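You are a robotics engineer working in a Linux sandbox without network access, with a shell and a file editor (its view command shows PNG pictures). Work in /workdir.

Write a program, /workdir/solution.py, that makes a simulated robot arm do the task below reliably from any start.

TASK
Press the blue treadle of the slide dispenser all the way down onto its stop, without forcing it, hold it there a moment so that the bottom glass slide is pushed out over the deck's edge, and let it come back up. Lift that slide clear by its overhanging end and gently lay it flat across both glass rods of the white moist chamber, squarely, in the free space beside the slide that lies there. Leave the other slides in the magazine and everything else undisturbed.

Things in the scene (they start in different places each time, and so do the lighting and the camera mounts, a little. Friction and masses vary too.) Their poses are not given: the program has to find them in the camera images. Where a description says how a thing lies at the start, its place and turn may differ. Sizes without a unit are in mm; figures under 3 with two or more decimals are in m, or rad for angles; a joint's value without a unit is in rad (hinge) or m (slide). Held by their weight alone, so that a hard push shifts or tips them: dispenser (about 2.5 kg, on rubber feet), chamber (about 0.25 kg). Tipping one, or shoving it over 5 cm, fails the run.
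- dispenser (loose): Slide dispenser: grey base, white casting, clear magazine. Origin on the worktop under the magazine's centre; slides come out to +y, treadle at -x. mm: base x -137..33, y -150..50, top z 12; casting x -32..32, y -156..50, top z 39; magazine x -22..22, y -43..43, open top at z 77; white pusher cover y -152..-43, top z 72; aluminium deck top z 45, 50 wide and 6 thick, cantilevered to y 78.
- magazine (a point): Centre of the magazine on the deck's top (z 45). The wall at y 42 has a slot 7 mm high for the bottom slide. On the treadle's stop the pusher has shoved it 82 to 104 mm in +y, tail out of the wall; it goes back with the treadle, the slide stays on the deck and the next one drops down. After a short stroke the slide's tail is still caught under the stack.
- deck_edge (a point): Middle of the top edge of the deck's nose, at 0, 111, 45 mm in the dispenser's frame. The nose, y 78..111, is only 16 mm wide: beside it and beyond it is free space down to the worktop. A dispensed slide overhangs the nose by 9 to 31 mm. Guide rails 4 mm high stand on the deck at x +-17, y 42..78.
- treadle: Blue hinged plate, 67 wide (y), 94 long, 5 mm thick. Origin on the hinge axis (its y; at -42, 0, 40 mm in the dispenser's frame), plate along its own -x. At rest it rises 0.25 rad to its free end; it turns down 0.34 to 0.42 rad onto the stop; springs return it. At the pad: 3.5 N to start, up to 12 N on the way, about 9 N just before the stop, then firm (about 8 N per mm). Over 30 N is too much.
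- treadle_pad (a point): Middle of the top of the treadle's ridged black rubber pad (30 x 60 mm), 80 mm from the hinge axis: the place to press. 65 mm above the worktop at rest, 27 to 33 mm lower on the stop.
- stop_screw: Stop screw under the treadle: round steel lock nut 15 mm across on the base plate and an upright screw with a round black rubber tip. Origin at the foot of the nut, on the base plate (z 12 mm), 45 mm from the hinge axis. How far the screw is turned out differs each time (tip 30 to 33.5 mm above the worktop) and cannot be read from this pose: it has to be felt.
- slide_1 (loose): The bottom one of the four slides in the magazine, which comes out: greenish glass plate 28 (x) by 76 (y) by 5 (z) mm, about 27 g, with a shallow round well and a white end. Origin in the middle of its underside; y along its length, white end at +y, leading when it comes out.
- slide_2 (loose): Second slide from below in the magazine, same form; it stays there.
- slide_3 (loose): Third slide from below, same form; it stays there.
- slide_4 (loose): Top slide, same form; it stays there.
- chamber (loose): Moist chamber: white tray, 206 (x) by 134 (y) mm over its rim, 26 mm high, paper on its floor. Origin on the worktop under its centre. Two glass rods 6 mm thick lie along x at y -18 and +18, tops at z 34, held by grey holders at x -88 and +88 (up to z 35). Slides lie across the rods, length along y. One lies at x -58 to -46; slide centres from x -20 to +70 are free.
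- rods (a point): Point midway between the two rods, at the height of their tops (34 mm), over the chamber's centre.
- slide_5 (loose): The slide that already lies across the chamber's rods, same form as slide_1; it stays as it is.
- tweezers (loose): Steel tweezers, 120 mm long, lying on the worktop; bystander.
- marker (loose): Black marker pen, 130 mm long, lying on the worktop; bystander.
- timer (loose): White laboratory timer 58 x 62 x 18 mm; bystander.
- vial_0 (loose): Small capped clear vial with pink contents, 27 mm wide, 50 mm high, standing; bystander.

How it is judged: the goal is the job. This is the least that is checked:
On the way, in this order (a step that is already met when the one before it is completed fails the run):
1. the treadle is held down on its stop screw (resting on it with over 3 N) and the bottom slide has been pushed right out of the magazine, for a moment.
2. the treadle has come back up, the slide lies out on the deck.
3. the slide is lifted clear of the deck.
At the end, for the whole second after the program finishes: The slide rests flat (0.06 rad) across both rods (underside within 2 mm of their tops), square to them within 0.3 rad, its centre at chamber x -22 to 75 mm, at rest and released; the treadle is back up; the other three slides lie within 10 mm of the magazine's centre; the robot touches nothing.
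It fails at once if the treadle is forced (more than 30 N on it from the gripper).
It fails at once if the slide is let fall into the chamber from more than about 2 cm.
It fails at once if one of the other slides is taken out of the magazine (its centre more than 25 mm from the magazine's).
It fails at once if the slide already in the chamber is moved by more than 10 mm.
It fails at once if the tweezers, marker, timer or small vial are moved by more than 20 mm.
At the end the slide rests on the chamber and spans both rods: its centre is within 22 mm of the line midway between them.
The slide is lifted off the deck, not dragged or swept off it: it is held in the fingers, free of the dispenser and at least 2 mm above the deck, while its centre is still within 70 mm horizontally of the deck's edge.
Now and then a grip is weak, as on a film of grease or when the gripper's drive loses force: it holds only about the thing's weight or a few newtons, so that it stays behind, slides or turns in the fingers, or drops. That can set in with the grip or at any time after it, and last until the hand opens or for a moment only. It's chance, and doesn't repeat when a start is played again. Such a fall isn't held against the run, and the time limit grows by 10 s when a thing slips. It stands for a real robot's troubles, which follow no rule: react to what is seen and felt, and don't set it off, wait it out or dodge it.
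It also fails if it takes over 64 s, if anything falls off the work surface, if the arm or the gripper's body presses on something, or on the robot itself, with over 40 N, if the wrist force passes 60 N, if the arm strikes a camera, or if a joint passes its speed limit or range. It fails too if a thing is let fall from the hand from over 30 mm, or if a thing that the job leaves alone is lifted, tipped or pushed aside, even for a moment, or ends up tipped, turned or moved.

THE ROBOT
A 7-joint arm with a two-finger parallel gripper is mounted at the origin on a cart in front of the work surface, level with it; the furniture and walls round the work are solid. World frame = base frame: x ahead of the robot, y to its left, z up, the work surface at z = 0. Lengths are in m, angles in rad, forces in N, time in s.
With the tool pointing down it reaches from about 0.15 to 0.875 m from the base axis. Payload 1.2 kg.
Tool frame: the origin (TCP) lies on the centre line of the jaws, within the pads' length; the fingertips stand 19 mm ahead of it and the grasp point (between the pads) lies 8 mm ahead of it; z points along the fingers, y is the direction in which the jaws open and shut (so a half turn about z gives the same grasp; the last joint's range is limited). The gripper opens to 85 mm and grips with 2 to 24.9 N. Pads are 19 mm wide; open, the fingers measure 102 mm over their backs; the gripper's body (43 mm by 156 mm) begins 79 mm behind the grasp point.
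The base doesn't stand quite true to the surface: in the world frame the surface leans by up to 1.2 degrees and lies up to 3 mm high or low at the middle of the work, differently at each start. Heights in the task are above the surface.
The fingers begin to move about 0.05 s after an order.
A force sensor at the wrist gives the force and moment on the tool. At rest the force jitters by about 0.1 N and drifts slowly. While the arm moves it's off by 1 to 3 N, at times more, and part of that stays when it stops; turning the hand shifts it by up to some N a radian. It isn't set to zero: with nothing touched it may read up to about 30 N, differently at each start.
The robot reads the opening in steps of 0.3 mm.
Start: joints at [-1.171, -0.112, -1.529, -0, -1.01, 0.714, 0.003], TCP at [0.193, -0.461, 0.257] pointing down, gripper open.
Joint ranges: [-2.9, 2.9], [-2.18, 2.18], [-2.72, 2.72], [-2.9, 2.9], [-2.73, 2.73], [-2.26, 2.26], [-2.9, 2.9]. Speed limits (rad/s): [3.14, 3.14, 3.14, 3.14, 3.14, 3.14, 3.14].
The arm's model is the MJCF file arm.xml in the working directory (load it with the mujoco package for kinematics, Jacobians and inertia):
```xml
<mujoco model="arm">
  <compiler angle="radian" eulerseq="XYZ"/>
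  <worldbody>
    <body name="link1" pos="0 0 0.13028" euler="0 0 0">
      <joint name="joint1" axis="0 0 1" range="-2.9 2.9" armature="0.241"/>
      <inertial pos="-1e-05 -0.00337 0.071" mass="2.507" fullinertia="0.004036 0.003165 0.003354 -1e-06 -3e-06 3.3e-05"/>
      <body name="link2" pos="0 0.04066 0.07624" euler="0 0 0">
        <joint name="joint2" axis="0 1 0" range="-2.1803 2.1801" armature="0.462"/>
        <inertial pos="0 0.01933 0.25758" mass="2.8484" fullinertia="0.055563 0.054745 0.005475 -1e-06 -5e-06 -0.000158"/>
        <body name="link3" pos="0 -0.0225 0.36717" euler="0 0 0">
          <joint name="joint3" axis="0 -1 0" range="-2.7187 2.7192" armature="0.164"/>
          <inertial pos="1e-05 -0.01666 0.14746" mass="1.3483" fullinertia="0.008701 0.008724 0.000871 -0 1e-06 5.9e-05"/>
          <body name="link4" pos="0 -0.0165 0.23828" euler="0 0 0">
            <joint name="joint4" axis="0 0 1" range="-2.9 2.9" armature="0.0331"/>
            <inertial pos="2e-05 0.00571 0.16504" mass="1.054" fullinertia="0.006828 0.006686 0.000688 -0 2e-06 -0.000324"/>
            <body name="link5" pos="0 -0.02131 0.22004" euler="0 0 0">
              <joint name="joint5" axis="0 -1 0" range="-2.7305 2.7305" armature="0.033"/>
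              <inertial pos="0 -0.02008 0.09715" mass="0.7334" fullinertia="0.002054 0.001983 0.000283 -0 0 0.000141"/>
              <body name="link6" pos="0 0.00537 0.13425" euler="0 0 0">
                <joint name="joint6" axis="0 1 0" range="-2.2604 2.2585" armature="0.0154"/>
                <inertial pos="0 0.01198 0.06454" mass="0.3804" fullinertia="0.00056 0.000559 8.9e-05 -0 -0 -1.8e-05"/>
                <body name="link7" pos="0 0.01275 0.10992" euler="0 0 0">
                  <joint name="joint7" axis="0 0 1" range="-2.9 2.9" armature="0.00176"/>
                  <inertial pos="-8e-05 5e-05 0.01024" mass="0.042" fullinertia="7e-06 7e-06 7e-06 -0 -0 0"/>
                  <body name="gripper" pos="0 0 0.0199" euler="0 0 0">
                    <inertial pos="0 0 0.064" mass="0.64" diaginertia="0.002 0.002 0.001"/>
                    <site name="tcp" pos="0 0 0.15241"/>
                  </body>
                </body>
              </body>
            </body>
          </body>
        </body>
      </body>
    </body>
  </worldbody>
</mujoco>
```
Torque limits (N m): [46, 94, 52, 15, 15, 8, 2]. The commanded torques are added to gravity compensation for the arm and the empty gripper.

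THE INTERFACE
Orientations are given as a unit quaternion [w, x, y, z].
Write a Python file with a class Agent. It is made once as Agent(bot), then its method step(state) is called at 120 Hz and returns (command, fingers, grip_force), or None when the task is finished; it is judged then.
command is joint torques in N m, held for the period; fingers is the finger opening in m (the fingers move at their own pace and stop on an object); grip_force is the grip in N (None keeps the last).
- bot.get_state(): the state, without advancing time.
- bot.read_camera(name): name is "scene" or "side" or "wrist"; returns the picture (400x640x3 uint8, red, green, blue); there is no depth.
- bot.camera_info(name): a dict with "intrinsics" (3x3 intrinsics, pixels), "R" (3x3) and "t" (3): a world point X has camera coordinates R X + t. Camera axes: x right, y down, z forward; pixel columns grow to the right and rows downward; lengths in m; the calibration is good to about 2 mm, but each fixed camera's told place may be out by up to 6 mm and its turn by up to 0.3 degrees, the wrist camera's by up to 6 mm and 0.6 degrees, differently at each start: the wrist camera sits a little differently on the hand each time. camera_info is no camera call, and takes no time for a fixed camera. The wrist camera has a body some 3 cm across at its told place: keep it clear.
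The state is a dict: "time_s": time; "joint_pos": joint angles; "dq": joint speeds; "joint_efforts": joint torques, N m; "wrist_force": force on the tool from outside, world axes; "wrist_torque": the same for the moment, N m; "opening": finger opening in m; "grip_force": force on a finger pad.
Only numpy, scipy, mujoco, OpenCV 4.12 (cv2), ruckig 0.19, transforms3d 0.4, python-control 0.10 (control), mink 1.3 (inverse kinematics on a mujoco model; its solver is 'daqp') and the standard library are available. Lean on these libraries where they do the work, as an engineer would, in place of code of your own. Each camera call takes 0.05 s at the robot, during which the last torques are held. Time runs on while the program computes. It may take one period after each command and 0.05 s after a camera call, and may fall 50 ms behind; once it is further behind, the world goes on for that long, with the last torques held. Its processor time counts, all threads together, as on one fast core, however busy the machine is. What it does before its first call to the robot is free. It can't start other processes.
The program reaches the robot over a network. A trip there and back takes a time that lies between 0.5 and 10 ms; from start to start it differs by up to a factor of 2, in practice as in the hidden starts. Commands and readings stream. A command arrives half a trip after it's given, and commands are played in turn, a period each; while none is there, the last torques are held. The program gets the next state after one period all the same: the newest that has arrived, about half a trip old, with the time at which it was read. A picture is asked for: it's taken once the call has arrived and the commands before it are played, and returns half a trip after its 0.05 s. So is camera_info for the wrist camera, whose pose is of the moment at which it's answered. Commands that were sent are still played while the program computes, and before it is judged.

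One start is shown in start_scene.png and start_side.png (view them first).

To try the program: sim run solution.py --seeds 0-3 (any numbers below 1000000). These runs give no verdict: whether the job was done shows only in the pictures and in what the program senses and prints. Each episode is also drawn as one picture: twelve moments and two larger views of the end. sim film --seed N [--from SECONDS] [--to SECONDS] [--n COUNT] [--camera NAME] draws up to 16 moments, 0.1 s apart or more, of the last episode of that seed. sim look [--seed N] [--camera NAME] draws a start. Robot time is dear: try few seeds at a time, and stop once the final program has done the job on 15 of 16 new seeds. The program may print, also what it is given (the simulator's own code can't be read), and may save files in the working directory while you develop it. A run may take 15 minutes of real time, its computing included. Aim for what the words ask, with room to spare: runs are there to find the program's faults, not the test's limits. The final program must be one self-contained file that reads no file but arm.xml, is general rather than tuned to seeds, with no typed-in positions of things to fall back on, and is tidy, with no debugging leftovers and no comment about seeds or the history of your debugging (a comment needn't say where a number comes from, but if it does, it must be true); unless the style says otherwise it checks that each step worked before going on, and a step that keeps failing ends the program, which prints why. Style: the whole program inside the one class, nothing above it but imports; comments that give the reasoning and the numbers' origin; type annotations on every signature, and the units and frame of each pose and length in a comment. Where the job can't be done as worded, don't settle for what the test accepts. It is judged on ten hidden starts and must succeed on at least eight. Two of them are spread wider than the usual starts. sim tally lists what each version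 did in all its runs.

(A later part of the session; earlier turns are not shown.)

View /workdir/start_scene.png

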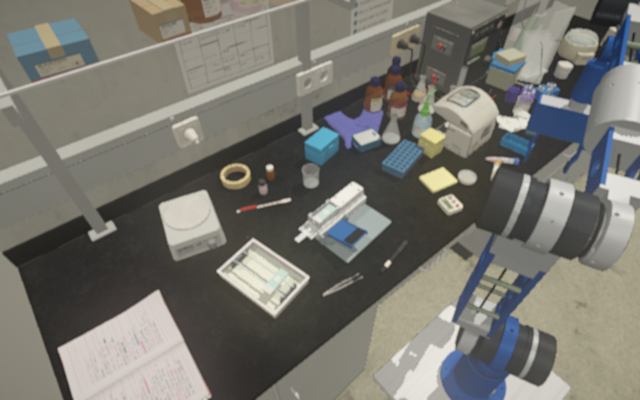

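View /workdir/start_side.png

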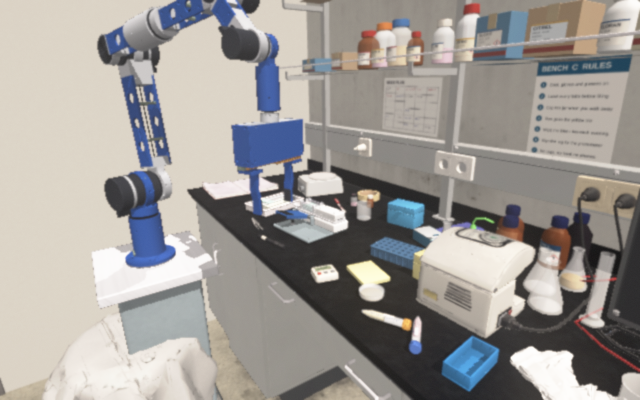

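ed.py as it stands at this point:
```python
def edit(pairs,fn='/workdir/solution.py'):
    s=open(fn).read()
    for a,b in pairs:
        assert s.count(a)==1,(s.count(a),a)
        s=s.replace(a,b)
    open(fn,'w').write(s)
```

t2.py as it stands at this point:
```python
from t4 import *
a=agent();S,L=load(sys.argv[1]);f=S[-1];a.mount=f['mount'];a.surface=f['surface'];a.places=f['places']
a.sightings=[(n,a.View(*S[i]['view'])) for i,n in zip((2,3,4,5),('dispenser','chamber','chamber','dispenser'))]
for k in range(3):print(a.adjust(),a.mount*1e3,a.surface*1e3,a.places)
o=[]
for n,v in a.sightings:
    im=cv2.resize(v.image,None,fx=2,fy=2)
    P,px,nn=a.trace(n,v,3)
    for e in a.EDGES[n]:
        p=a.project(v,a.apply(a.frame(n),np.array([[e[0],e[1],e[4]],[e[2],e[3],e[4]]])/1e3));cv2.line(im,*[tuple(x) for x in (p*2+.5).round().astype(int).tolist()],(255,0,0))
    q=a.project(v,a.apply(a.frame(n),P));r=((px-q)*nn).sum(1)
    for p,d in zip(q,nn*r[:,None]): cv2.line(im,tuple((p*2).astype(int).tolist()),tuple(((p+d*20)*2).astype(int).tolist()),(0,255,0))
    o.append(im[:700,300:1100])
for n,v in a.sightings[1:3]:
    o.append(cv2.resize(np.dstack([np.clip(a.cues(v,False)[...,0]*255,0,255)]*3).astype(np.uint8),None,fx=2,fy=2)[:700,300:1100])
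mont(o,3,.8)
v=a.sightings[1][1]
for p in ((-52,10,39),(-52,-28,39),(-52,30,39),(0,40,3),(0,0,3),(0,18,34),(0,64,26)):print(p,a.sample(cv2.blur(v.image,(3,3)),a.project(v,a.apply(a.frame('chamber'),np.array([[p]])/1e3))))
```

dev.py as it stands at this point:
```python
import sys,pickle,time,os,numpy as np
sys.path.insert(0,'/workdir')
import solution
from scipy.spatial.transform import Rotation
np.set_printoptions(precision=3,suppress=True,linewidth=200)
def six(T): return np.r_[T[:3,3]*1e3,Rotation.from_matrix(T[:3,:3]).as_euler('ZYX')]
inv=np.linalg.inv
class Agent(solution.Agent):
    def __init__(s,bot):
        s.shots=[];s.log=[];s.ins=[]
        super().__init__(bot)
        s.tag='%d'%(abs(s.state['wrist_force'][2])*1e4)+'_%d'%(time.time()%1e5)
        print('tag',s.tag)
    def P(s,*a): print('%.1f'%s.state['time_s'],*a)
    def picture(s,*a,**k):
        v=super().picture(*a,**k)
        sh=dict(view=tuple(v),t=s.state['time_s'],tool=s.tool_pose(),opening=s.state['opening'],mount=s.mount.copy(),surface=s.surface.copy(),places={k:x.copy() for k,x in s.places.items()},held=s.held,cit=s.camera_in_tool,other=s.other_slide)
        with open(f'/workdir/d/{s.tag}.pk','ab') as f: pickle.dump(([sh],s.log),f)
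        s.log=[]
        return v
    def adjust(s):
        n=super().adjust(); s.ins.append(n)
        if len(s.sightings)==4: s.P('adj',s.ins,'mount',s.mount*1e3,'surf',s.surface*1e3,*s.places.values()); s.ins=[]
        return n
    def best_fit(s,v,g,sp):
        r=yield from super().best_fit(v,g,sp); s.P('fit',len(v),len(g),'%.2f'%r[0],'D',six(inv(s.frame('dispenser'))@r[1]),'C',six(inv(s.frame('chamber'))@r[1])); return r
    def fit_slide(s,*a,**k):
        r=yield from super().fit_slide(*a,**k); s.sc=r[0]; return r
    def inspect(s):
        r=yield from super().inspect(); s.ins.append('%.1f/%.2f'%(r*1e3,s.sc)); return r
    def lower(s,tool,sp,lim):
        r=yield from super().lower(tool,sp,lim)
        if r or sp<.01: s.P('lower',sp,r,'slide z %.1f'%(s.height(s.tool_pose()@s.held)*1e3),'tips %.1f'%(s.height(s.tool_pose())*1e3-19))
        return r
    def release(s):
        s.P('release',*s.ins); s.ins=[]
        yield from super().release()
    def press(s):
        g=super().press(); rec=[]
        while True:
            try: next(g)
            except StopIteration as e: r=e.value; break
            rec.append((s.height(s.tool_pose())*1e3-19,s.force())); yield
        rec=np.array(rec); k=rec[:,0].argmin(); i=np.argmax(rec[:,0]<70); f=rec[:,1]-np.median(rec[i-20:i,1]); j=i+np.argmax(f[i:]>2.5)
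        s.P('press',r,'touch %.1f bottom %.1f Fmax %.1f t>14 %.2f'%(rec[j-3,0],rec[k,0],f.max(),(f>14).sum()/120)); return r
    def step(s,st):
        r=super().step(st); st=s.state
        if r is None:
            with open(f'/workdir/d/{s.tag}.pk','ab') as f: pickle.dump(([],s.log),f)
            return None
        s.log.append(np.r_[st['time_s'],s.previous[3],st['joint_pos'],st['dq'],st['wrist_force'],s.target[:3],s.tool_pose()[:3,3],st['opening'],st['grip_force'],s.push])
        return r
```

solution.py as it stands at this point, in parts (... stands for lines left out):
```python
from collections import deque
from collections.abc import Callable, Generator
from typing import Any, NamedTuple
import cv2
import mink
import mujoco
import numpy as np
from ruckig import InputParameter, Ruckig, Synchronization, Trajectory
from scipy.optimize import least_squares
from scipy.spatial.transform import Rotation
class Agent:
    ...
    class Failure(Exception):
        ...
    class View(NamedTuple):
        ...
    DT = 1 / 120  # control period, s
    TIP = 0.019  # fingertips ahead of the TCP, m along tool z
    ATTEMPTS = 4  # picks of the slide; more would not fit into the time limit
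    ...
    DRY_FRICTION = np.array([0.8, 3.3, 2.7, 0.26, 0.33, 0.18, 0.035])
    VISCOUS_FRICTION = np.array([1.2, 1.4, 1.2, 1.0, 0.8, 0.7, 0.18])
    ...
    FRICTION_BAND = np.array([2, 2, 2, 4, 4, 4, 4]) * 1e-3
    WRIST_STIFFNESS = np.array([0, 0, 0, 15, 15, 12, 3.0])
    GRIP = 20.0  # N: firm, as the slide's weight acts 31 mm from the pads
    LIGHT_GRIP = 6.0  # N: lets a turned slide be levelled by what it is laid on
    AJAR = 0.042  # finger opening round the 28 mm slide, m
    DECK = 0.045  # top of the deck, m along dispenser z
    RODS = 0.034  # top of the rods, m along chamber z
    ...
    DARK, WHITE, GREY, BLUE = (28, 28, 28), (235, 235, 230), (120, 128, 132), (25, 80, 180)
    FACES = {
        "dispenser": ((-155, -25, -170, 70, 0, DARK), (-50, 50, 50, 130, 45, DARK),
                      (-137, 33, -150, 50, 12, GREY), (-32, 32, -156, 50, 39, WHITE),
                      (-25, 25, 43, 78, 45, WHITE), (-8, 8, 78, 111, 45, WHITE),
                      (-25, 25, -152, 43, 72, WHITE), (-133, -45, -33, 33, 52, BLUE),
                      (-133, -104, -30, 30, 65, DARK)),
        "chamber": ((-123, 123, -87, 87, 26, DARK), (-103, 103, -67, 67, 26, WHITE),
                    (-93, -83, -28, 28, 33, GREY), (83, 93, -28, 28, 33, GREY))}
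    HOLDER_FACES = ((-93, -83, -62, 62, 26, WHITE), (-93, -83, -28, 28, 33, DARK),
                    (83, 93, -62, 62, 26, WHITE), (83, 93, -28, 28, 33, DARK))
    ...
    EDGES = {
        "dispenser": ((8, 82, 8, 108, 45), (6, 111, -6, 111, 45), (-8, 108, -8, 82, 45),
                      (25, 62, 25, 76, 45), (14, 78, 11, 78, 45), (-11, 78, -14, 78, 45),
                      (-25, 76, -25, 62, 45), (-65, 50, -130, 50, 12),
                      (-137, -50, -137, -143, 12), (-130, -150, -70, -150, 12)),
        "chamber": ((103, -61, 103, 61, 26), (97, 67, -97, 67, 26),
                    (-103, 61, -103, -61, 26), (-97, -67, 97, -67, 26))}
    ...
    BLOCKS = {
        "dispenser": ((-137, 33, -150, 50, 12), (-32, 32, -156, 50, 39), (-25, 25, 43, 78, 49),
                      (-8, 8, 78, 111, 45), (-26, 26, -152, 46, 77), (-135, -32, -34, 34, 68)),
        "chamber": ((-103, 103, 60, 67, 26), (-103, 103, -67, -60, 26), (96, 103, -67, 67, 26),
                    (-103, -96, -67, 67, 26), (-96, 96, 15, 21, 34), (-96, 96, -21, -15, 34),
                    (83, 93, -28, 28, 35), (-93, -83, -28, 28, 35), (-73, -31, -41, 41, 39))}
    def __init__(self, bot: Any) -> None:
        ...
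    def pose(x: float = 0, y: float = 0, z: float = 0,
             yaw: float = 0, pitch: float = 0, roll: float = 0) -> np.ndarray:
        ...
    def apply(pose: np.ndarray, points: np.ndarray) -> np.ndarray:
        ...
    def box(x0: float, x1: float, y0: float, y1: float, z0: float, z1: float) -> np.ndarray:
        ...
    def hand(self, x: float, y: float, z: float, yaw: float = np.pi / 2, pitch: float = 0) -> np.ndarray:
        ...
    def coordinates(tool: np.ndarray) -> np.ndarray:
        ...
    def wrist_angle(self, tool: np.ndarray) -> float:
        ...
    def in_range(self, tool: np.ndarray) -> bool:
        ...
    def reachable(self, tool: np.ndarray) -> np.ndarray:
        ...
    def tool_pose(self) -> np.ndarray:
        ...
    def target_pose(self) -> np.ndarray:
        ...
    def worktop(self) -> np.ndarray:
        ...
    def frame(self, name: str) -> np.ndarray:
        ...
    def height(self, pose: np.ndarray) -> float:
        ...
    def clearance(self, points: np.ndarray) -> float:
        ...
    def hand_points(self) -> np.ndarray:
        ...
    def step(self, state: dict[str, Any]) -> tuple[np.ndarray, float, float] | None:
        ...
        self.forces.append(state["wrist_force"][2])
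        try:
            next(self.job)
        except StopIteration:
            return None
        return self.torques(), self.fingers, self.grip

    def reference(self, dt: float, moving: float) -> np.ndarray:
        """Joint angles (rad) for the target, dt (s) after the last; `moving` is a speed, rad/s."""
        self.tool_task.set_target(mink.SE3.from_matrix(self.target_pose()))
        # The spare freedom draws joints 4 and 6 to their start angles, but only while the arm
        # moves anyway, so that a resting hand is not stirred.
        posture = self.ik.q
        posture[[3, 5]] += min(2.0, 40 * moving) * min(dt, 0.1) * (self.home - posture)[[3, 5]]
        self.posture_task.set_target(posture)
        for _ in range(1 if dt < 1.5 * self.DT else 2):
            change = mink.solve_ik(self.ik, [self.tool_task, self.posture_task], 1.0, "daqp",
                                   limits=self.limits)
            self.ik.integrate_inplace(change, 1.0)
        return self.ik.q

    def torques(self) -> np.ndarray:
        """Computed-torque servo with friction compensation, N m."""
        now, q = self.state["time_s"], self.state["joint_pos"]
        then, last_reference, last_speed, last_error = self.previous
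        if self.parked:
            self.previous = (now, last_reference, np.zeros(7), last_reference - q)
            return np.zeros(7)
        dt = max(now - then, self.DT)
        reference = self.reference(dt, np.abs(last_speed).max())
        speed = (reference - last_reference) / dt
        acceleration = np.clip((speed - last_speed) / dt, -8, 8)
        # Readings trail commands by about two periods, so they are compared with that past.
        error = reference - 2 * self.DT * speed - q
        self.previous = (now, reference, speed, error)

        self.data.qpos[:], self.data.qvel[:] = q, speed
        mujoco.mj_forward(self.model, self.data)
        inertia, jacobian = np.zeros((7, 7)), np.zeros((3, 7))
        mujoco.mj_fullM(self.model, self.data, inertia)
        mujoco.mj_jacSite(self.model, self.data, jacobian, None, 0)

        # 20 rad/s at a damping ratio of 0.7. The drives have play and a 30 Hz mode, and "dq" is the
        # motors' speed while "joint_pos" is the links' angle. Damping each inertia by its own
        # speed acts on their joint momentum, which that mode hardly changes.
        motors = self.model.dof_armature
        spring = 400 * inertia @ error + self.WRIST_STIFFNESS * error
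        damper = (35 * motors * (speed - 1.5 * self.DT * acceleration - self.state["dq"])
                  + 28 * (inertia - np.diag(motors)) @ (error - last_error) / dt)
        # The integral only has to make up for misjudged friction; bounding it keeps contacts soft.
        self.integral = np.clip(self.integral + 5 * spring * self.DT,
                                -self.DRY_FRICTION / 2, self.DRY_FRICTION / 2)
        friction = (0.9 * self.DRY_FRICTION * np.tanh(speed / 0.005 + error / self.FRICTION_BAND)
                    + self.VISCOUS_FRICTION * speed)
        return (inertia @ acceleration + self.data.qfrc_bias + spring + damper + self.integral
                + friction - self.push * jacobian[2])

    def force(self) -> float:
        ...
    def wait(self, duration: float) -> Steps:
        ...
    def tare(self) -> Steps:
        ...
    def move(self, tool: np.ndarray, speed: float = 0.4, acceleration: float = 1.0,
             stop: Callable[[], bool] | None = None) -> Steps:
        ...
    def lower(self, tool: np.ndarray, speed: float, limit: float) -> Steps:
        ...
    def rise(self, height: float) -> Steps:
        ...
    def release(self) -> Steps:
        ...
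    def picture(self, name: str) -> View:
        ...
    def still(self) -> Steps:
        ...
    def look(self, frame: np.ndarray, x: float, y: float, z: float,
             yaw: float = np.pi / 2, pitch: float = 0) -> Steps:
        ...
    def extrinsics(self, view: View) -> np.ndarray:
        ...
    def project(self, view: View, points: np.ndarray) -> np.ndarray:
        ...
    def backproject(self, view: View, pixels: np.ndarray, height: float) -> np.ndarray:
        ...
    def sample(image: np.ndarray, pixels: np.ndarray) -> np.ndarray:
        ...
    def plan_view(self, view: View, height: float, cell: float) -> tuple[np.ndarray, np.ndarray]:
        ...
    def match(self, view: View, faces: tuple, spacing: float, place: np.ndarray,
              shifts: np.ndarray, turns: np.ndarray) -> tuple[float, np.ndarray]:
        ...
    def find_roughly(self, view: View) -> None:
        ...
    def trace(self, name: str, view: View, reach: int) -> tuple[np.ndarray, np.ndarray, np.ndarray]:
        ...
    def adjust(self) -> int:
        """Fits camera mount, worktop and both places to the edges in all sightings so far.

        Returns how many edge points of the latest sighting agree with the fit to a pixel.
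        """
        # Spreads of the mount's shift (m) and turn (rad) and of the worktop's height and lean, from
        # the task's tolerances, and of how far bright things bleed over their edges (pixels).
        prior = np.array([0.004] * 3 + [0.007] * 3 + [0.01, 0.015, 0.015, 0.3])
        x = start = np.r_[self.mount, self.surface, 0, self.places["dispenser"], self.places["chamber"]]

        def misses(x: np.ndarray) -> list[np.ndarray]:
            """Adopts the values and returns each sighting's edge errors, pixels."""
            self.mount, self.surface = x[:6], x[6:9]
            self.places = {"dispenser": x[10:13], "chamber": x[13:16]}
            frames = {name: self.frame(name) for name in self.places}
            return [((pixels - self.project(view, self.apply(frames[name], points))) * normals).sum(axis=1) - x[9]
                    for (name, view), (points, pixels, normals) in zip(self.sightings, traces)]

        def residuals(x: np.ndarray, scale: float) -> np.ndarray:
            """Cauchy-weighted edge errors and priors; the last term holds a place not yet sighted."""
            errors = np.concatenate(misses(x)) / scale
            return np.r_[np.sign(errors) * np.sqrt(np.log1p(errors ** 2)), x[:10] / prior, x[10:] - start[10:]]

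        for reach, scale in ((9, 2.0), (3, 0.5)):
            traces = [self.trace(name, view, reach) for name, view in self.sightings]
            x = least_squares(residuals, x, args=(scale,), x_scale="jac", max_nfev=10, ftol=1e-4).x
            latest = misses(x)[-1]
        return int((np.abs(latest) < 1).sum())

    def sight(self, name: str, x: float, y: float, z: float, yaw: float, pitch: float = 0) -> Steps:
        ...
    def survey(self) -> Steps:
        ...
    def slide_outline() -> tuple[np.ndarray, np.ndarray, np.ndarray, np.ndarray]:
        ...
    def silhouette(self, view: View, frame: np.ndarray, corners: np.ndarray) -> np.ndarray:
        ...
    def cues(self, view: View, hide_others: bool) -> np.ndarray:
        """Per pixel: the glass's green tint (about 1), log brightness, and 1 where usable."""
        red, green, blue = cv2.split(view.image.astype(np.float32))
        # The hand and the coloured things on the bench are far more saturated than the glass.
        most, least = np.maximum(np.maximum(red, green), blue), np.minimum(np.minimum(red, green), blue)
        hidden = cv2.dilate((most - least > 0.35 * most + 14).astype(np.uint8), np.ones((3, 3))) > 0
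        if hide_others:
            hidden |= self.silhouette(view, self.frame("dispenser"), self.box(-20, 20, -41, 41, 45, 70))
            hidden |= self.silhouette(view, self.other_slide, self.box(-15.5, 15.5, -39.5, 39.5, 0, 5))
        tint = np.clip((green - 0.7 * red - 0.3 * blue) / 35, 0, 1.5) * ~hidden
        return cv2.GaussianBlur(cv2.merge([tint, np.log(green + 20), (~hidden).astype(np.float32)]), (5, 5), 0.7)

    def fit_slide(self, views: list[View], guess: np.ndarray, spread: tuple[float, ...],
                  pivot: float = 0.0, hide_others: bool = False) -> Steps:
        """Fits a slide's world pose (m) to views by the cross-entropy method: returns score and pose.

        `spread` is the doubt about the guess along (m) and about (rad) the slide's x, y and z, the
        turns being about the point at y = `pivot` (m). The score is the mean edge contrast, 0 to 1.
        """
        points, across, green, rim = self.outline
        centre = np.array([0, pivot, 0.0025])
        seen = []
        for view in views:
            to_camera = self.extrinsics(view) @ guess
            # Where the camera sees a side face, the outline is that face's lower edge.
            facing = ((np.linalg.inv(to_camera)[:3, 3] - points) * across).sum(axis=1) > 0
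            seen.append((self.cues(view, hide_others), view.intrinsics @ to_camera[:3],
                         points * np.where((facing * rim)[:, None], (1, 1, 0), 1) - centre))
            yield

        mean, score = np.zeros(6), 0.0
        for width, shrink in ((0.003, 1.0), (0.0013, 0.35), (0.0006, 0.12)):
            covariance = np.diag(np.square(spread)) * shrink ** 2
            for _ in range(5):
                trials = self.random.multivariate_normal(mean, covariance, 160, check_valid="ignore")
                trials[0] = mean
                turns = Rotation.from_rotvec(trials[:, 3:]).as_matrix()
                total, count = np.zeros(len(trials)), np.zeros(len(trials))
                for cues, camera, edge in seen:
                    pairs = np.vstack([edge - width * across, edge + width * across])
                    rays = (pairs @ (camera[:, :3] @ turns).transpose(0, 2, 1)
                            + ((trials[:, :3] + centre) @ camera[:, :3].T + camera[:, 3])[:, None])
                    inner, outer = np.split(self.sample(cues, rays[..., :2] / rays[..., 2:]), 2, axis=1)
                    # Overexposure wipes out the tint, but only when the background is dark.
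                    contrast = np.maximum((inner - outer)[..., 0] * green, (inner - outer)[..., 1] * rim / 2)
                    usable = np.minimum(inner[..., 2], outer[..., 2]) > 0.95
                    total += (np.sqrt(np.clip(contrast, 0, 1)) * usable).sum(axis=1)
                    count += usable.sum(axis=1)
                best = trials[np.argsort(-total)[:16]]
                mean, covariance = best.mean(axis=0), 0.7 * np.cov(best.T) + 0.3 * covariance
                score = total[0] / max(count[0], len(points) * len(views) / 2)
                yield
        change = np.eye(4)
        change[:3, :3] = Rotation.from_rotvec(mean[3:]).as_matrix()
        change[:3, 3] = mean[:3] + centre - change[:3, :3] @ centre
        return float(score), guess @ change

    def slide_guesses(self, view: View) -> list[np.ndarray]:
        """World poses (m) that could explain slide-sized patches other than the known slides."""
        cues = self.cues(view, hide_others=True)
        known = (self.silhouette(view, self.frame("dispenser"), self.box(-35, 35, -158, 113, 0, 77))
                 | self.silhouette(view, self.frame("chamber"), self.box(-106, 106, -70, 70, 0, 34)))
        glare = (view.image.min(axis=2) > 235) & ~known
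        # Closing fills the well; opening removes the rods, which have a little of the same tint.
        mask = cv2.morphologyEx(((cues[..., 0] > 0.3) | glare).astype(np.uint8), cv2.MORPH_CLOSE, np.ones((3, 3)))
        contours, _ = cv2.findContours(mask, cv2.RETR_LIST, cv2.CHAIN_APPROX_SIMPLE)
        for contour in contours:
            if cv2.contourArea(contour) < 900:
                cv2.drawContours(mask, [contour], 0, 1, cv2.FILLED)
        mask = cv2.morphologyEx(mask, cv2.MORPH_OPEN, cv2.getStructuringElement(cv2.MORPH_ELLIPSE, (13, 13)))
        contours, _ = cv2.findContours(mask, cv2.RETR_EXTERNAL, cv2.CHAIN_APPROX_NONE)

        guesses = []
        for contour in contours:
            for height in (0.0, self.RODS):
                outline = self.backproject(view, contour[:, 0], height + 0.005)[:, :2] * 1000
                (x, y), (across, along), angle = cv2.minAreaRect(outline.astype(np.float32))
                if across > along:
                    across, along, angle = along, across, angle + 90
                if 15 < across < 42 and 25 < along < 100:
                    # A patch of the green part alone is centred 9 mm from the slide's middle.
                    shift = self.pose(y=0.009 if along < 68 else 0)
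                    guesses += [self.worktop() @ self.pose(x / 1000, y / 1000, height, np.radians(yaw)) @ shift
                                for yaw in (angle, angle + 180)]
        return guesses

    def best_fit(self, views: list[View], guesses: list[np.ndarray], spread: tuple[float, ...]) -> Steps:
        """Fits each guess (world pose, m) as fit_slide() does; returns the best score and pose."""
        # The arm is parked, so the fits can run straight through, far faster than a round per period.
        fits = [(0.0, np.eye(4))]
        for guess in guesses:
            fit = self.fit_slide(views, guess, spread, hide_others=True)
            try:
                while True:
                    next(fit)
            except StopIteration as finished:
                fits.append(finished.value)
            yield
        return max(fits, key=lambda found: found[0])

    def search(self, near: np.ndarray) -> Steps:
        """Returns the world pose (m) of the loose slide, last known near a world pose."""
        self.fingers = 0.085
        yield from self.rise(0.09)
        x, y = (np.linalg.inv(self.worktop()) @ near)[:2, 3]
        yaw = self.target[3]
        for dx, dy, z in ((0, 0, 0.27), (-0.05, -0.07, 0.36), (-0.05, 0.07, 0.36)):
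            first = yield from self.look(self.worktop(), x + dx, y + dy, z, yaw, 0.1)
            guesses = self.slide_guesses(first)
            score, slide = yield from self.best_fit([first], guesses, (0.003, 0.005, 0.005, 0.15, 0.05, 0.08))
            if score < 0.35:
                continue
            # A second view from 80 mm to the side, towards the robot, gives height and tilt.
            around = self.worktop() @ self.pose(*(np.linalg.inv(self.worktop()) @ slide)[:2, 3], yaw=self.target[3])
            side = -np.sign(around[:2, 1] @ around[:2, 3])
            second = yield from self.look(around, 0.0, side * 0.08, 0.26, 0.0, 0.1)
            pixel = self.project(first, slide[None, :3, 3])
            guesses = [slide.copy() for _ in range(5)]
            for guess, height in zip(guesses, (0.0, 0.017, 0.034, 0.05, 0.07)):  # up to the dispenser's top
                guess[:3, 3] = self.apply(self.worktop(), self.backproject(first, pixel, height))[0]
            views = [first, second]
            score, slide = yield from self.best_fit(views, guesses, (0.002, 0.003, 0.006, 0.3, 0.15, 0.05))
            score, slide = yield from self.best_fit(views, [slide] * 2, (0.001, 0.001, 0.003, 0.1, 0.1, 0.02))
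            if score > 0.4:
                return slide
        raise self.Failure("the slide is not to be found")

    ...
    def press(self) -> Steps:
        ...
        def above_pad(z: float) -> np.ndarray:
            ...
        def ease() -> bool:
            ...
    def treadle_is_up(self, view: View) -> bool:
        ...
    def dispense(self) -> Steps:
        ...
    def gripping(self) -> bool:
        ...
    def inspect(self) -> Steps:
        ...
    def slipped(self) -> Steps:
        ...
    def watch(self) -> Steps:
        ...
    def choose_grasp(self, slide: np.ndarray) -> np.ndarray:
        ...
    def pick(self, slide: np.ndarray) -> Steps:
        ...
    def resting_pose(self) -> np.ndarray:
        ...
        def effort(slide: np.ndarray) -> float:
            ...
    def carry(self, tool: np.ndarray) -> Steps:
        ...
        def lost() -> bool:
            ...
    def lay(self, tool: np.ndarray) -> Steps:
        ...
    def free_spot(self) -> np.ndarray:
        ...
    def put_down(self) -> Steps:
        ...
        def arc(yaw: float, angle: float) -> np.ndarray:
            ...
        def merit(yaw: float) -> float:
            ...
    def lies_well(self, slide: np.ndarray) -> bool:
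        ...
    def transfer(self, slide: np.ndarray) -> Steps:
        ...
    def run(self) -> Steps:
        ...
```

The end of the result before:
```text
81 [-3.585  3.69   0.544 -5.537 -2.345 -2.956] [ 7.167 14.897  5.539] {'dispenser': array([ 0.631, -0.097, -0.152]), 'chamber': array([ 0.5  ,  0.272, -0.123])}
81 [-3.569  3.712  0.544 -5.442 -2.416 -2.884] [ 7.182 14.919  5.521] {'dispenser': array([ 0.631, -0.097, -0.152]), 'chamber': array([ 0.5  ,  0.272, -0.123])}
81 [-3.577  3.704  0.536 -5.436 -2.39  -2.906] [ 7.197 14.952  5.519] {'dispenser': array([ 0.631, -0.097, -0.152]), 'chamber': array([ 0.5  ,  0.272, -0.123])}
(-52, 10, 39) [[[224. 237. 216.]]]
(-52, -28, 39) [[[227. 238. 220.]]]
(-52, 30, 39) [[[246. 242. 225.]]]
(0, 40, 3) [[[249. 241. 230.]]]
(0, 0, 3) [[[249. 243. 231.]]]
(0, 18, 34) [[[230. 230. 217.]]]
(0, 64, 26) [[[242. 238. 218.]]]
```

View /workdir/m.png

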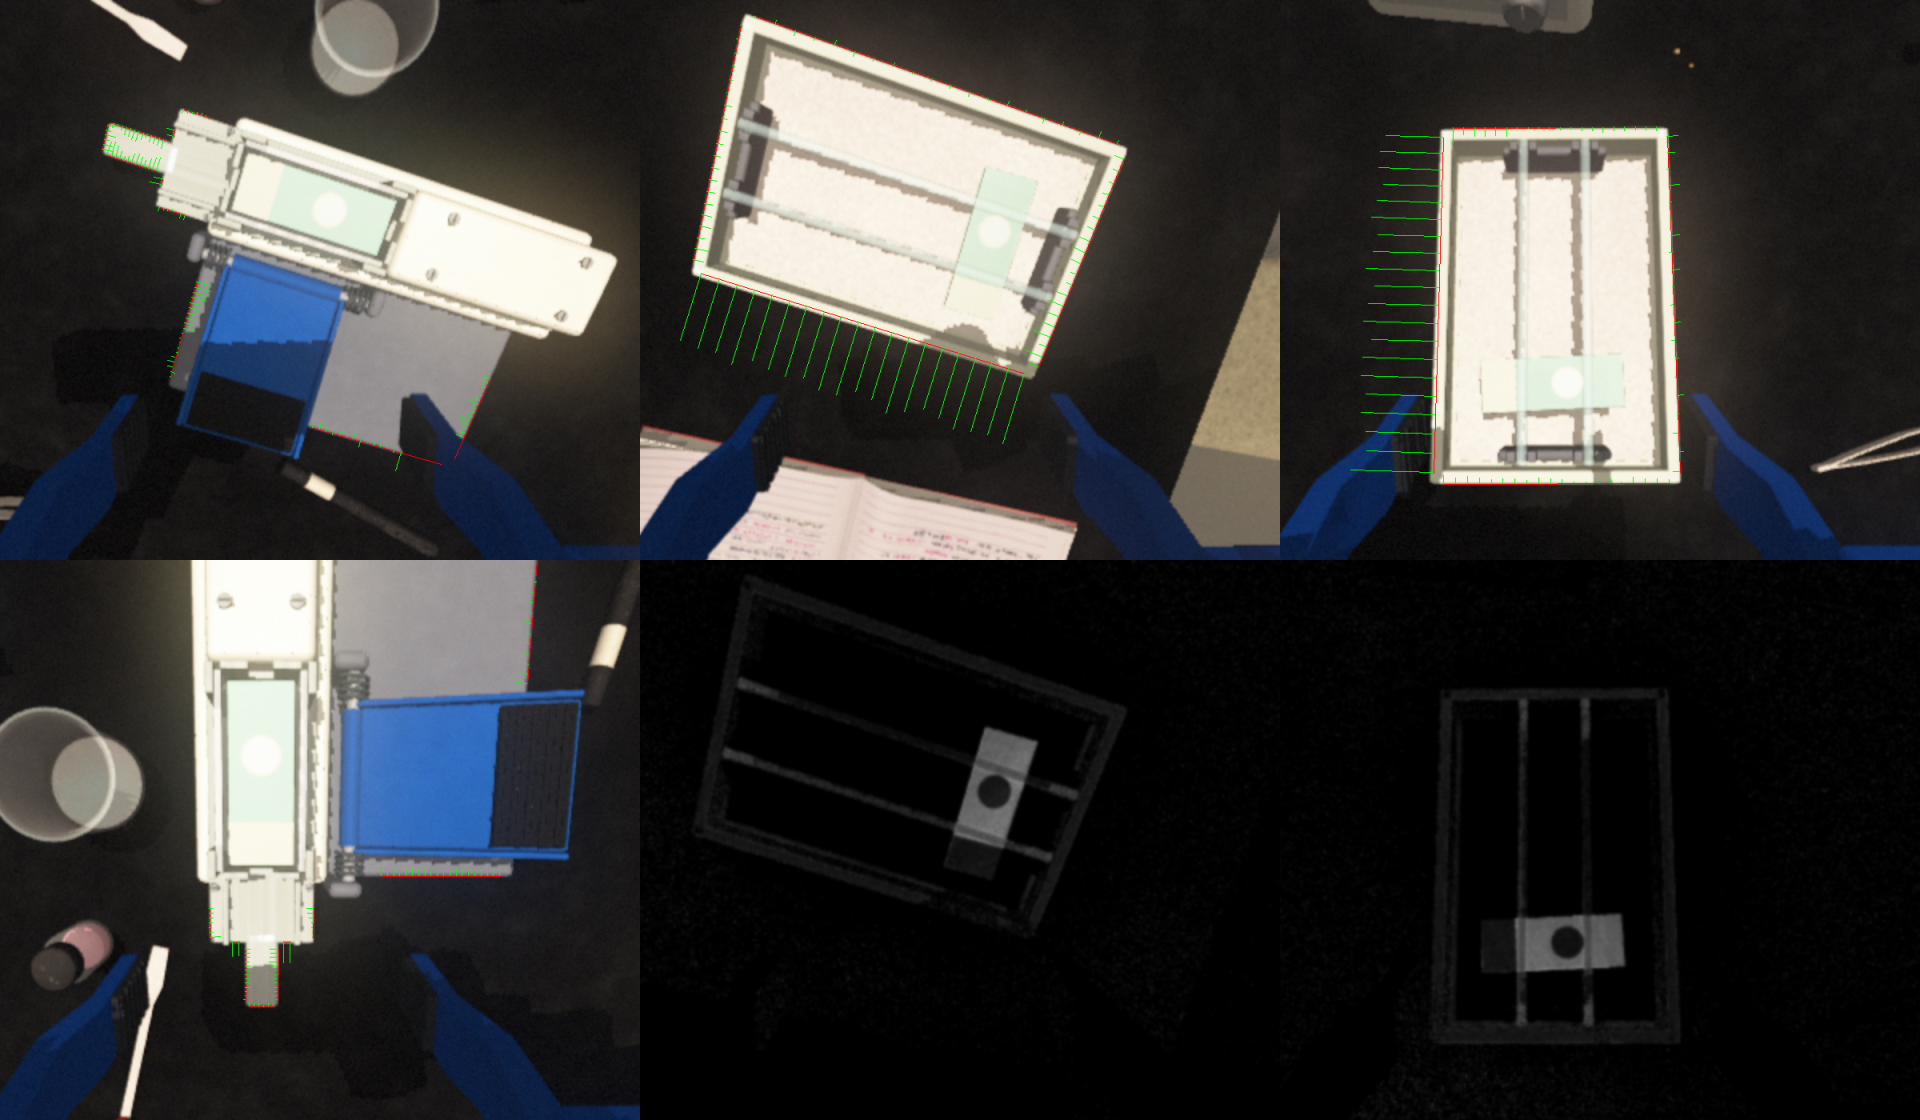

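```bash
cd /workdir; python - <<'E'
from ed import edit
s=open('solution.py').read()
a=s.index("        # Closing fills the well;"); b=s.index("    def best_fit")
edit([
(s[a:b],'''        disc = cv2.getStructuringElement(cv2.MORPH_ELLIPSE, (13, 13))
        guesses, centres = [], []
        for level in (0.25, 0.55, 0.95):  # the tint's strength changes with light and exposure
            mask = (((cues[..., 0] > level) & (view.image[..., 1] > 90)) | glare).astype(np.uint8)
            # Small holes (the well) are filled, then thin things (the rods) are removed.
            holes = [contour for contour in cv2.findContours(mask, cv2.RETR_LIST, cv2.CHAIN_APPROX_SIMPLE)[0]
                     if 100 < cv2.contourArea(contour) < 900]
            mask = cv2.morphologyEx(cv2.drawContours(mask, holes, -1, 1, cv2.FILLED), cv2.MORPH_OPEN, disc)
            for contour in cv2.findContours(mask, cv2.RETR_EXTERNAL, cv2.CHAIN_APPROX_NONE)[0]:
                # Half-way up to the rods is near enough for any height; sizes here are in mm.
                outline = self.backproject(view, contour[:, 0], 0.025)[:, :2] * 1000
                (x, y), (across, along), angle = cv2.minAreaRect(outline.astype(np.float32))
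                if across > along:
                    across, along, angle = along, across, angle + 90
                if 15 < across < 42 and 25 < along < 100 and all(np.hypot(x - u, y - v) > 4 for u, v in centres):
                    centres.append((x, y))
                    # A patch of the green part alone is centred 9 mm from the slide's middle.
                    shift = self.pose(y=0.009 if along < 66 else 0)
                    guesses += [self.worktop() @ self.pose(x / 1000, y / 1000, 0.02, np.radians(yaw)) @ shift
                                for yaw in (angle, angle + 180)]
        return guesses

'''),
("(0.003, 0.005, 0.005, 0.15, 0.05, 0.08))","(0.003, 0.005, 0.012, 0.15, 0.05, 0.08))"),
("tint = np.clip((green - 0.7 * red - 0.3 * blue) / 35, 0, 1.5) * ~hidden","tint = (green - 0.7 * red - 0.3 * blue) / 20 * ~hidden"),
('the glass\'s green tint (about 1)','green tint (about 0 for white, 0.7 to 2 for the glass)'),
("np.sqrt(np.clip(contrast, 0, 1))","np.sqrt(np.tanh(np.maximum(contrast, 0)))"),
('''how far bright things bleed over their edges (pixels).
        prior = np.array([0.004] * 3 + [0.007] * 3 + [0.01, 0.015, 0.015, 0.3])
        x = start = np.r_[self.mount, self.surface, 0, self''','''how far bright things bleed over their edges (pixels). The
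        # last is the tray's relative width, which measures 1 to 2 % over its given 134 mm.
        prior = np.array([0.004] * 3 + [0.007] * 3 + [0.01, 0.015, 0.015, 0.3, 0.02])
        x = start = np.r_[self.mount, self.surface, 0, 0, self'''),
('''{"dispenser": x[10:13], "chamber": x[13:16]}
            frames = {name: self.frame(name) for name in self.places}
''','''{"dispenser": x[11:14], "chamber": x[14:17]}
            frames = {"dispenser": self.frame("dispenser"), "chamber": self.frame("chamber") * (1, 1 + x[10], 1, 1)}
'''),
("x[:10] / prior, x[10:] - start[10:]]","x[:11] / prior, x[11:] - start[11:]]"),
("((9, 2.0), (3, 0.5))","((9, 2.0), (4, 0.5))"),
("        return int((np.abs(latest) < 1).sum())","        self.dbg = x[9:11]\n        return int((np.abs(latest) < 1).sum())"),
('''    def reference(self, dt: float, moving: float) -> np.ndarray:
        """Joint angles (rad) for the target, dt (s) after the last; `moving` is a speed, rad/s."""
        self.tool_task.set_target(mink.SE3.from_matrix(self.target_pose()))
        # The spare freedom draws joints 4 and 6 to their start angles, but only while the arm
        # moves anyway, so that a resting hand is not stirred.
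        posture = self.ik.q
        posture[[3, 5]] += min(2.0, 40 * moving) * min(dt, 0.1) * (self.home - posture)[[3, 5]]
''','''    def reference(self, dt: float) -> np.ndarray:
        """Joint angles (rad) for the target, dt (s) after the last."""
        wanted = self.target_pose()
        self.tool_task.set_target(mink.SE3.from_matrix(wanted))
        # The spare freedom draws joint 6 to its start angle, in proportion to the way covered, so
        # that a resting hand is not stirred.
        way = np.linalg.norm(wanted[:3, 3] - self.ik.get_transform_frame_to_world("tcp", "site").translation())
        posture = self.ik.q
        posture[5] += 8 * way * (self.home[5] - posture[5])
'''),
("self.reference(dt, np.abs(last_speed).max())","self.reference(dt)"),
])
edit([("*s.places.values());","*s.places.values(),s.dbg);")],'dev.py')
E
cat >> t2.py <<'E'
print(a.dbg)
for v in (a.sightings[1][1],):
  for x in (-.052,.052):
    for yaw in (0,np.pi):
        sc,T=run(a.fit_slide([v],a.frame('chamber')@a.pose(x,0,.034,yaw),(0.004, 0.003, 0, 0, 0, 0.05)));print(sc,six(inv(a.frame('chamber'))@T))
E
python t2.py $(ls -t d | head -1 | sed s/.pk//);  sim run dev.py --seeds 1-3
```

```text
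81 [-3.547  3.75   0.635 -7.485 -2.054 -2.846] [ 6.378 13.139  5.045] {'dispenser': array([ 0.631, -0.097, -0.155]), 'chamber': array([ 0.501,  0.273, -0.125])}
81 [-3.539  3.757  0.633 -7.486 -2.077 -2.824] [ 6.387 13.16   5.026] {'dispenser': array([ 0.631, -0.097, -0.155]), 'chamber': array([ 0.501,  0.273, -0.125])}
81 [-3.545  3.76   0.635 -7.502 -2.055 -2.814] [ 6.372 13.133  5.036] {'dispenser': array([ 0.631, -0.097, -0.155]), 'chamber': array([ 0.501,  0.273, -0.125])}
(-52, 10, 39) [[[224. 237. 216.]]]
(-52, -28, 39) [[[226. 237. 218.]]]
(-52, 30, 39) [[[246. 242. 225.]]]
(0, 40, 3) [[[248. 241. 229.]]]
(0, 0, 3) [[[249. 242. 230.]]]
(0, 18, 34) [[[224. 224. 209.]]]
(0, 64, 26) [[[246. 242. 223.]]]
[-0.159  0.018]
0.4606076123786108 [-49.211   1.613  34.      0.057   0.      0.   ]
0.2591645856359792 [-49.269   2.441  34.     -3.114   0.      0.   ]
0.17707148706679093 [60.992  0.138 34.     0.004  0.    -0.   ]
0.16222536824986677 [60.512 -0.706 34.    -3.123  0.     0.   ]
seed 1: ran (29.12 s, 0.62 s of it while the program computed)
  peaks (forces smoothed over 0.04 s; joint_speed as a share of its limit): {'wrist_N': 16.55, 'joint_speed': 0.66}
  printed:
    tag 62889_18390
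    8.1 adj [99, 80, 80, 81] mount [-3.903  3.616  0.497  1.247 -2.495 -2.798] surf [ 6.346 12.918  5.009] [ 0.631 -0.097 -0.147] [ 0.501  0.274 -0.116] [-0.233  0.019]
    14.8 press True touch 68.4 bottom 36.9 Fmax 17.0 t>14 0.87
    16.0 fit 1 4 0.63 D [ 0.347 91.928 45.    -0.002  0.     0.   ] C [ 175.565 -260.891   45.      -0.032    0.       0.   ]
    24.0 lower 0.008 True slide z 32.4 tips 30.4
    24.0 release 2.4/0.69 3.1/0.69 1.3/0.66 1.5/0.68 2.0/0.65 3.4/0.48 3.2/0.67 2.6/0.65
    26.6 fit 1 4 0.51 D [-158.742  351.998   32.885    0.04     0.006   -0.108] C [24.444  3.888 32.885  0.01   0.006 -0.108]
    27.7 fit 2 5 0.49 D [-158.751  352.388   32.555    0.038    0.03    -0.053] C [24.448  4.278 32.555  0.008  0.03  -0.053]
    27.8 fit 2 2 0.49 D [-158.997  352.684   34.301    0.038    0.094    0.022] C [24.21   4.582 34.301  0.007  0.094  0.022]
    Done: the slide lies across both rods.
seed 2: ran (51.82 s, 1.43 s of it while the program computed)
  peaks (forces smoothed over 0.04 s; joint_speed as a share of its limit): {'wrist_N': 17.67, 'joint_speed': 0.72}
  printed:
    tag 209049_18390
    8.1 adj [100, 80, 80, 82] mount [0.265 5.653 3.228 3.394 3.713 1.856] surf [-3.51  -6.403 18.924] [ 0.548 -0.131 -0.123] [ 0.434  0.323 -0.262] [-0.178  0.019]
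    14.7 press True touch 67.8 bottom 37.1 Fmax 17.1 t>14 0.86
    15.9 fit 1 4 0.63 D [-0.225 89.008 45.     0.002  0.     0.   ] C [ 215.428 -320.422   45.       0.141    0.       0.   ]
    The slide slipped on the way; taking it anew.
    24.6 release 2.5/0.64 2.7/0.68 inf/0.36 inf/0.36
    27.3 fit 1 4 0.65 D [-40.08  237.262   3.181  -0.053  -0.011  -0.076] C [ 155.437 -179.111    3.181    0.086   -0.011   -0.076]
    28.5 fit 2 5 0.67 D [-40.037 237.404   1.139  -0.053  -0.023   0.004] C [ 155.46  -178.964    1.139    0.085   -0.023    0.004]
    28.6 fit 2 2 0.67 D [-40.032 237.398   1.128  -0.052  -0.025   0.009] C [ 155.466 -178.97     1.128    0.087   -0.025    0.009]
    31.9 release
    34.6 fit 1 4 0.65 D [-43.585 238.255   1.713  -0.063  -0.013  -0.007] C [ 151.828 -178.612    1.713    0.076   -0.013   -0.007]
    35.8 fit 2 5 0.67 D [-43.666 238.25    1.169  -0.062  -0.015   0.013] C [ 151.748 -178.629    1.169    0.077   -0.015    0.013]
    35.9 fit 2 2 0.67 D [-43.639 238.253   1.112  -0.062  -0.019   0.011] C [ 151.776 -178.622    1.112    0.077   -0.019    0.011]
    39.2 release
    41.9 fit 1 2 0.66 D [-44.986 238.941   1.903  -0.083  -0.005   0.014] C [ 150.346 -178.127    1.903    0.056   -0.005    0.014]
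    43.1 fit 2 5 0.67 D [-45.016 238.936   1.207  -0.082  -0.008   0.012] C [ 150.317 -178.136    1.207    0.057   -0.008    0.012]
    43.2 fit 2 2 0.67 D [-44.971 238.921   1.141  -0.083  -0.024   0.011] C [ 150.364 -178.144    1.141    0.056   -0.024    0.011]
    46.5 release
    49.3 fit 1 2 0.66 D [-45.907 239.194   3.117  -0.094   0.023   0.013] C [ 149.399 -178.004    3.117    0.045    0.023    0.013]
    50.4 fit 2 5 0.68 D [-45.623 239.367   2.232  -0.095  -0.039  -0.001] C [ 149.656 -177.793    2.232    0.043   -0.039   -0.001]
    50.5 fit 2 2 0.68 D [-45.599 239.359   2.196  -0.095  -0.048  -0.003] C [ 149.681 -177.798    2.196    0.043   -0.048   -0.003]
    Stopped: the slide is not on the rods after 4 attempts.
seed 3: ran (28.59 s, 0.51 s of it while the program computed)
  peaks (forces smoothed over 0.04 s; joint_speed as a share of its limit): {'wrist_N': 16.83, 'joint_speed': 0.61}
  printed:
    tag 4822_18390
    8.0 adj [99, 80, 78, 76] mount [ 0.906  1.453 -2.617 -1.52  -4.307 -2.903] surf [-16.48  -21.306  11.73 ] [0.578 0.019 0.111] [ 0.557  0.333 -0.23 ] [-0.093  0.018]
    14.6 press True touch 69.6 bottom 38.2 Fmax 17.0 t>14 0.85
    15.8 fit 1 4 0.61 D [ 0.047 90.894 45.     0.004  0.     0.   ] C [  62.342 -215.312   45.       0.345    0.       0.   ]
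    23.4 lower 0.008 True slide z 32.5 tips 30.5
    23.4 release 1.9/0.71 2.2/0.68 1.3/0.72 1.7/0.67 2.0/0.65 2.9/0.48
    26.0 fit 1 4 0.46 D [ 38.19  308.66   36.601  -0.341  -0.013   0.05 ] C [25.481  2.675 36.601 -0.001 -0.013  0.05 ]
    27.2 fit 2 5 0.50 D [ 38.09  308.729  34.699  -0.346   0.06    0.033] C [25.364  2.706 34.699 -0.005  0.06   0.033]
    27.3 fit 2 2 0.48 D [ 37.448 309.245  36.49   -0.303   0.073   0.095] C [24.586  2.979 36.49   0.037  0.073  0.095]
    Done: the slide lies across both rods.
seed 1 drawn, picture: /workdir/pics/film_9_1.png
seed 2 drawn, picture: /workdir/pics/film_9_2.png
seed 3 drawn, picture: /workdir/pics/film_9_3.png
3 run
```

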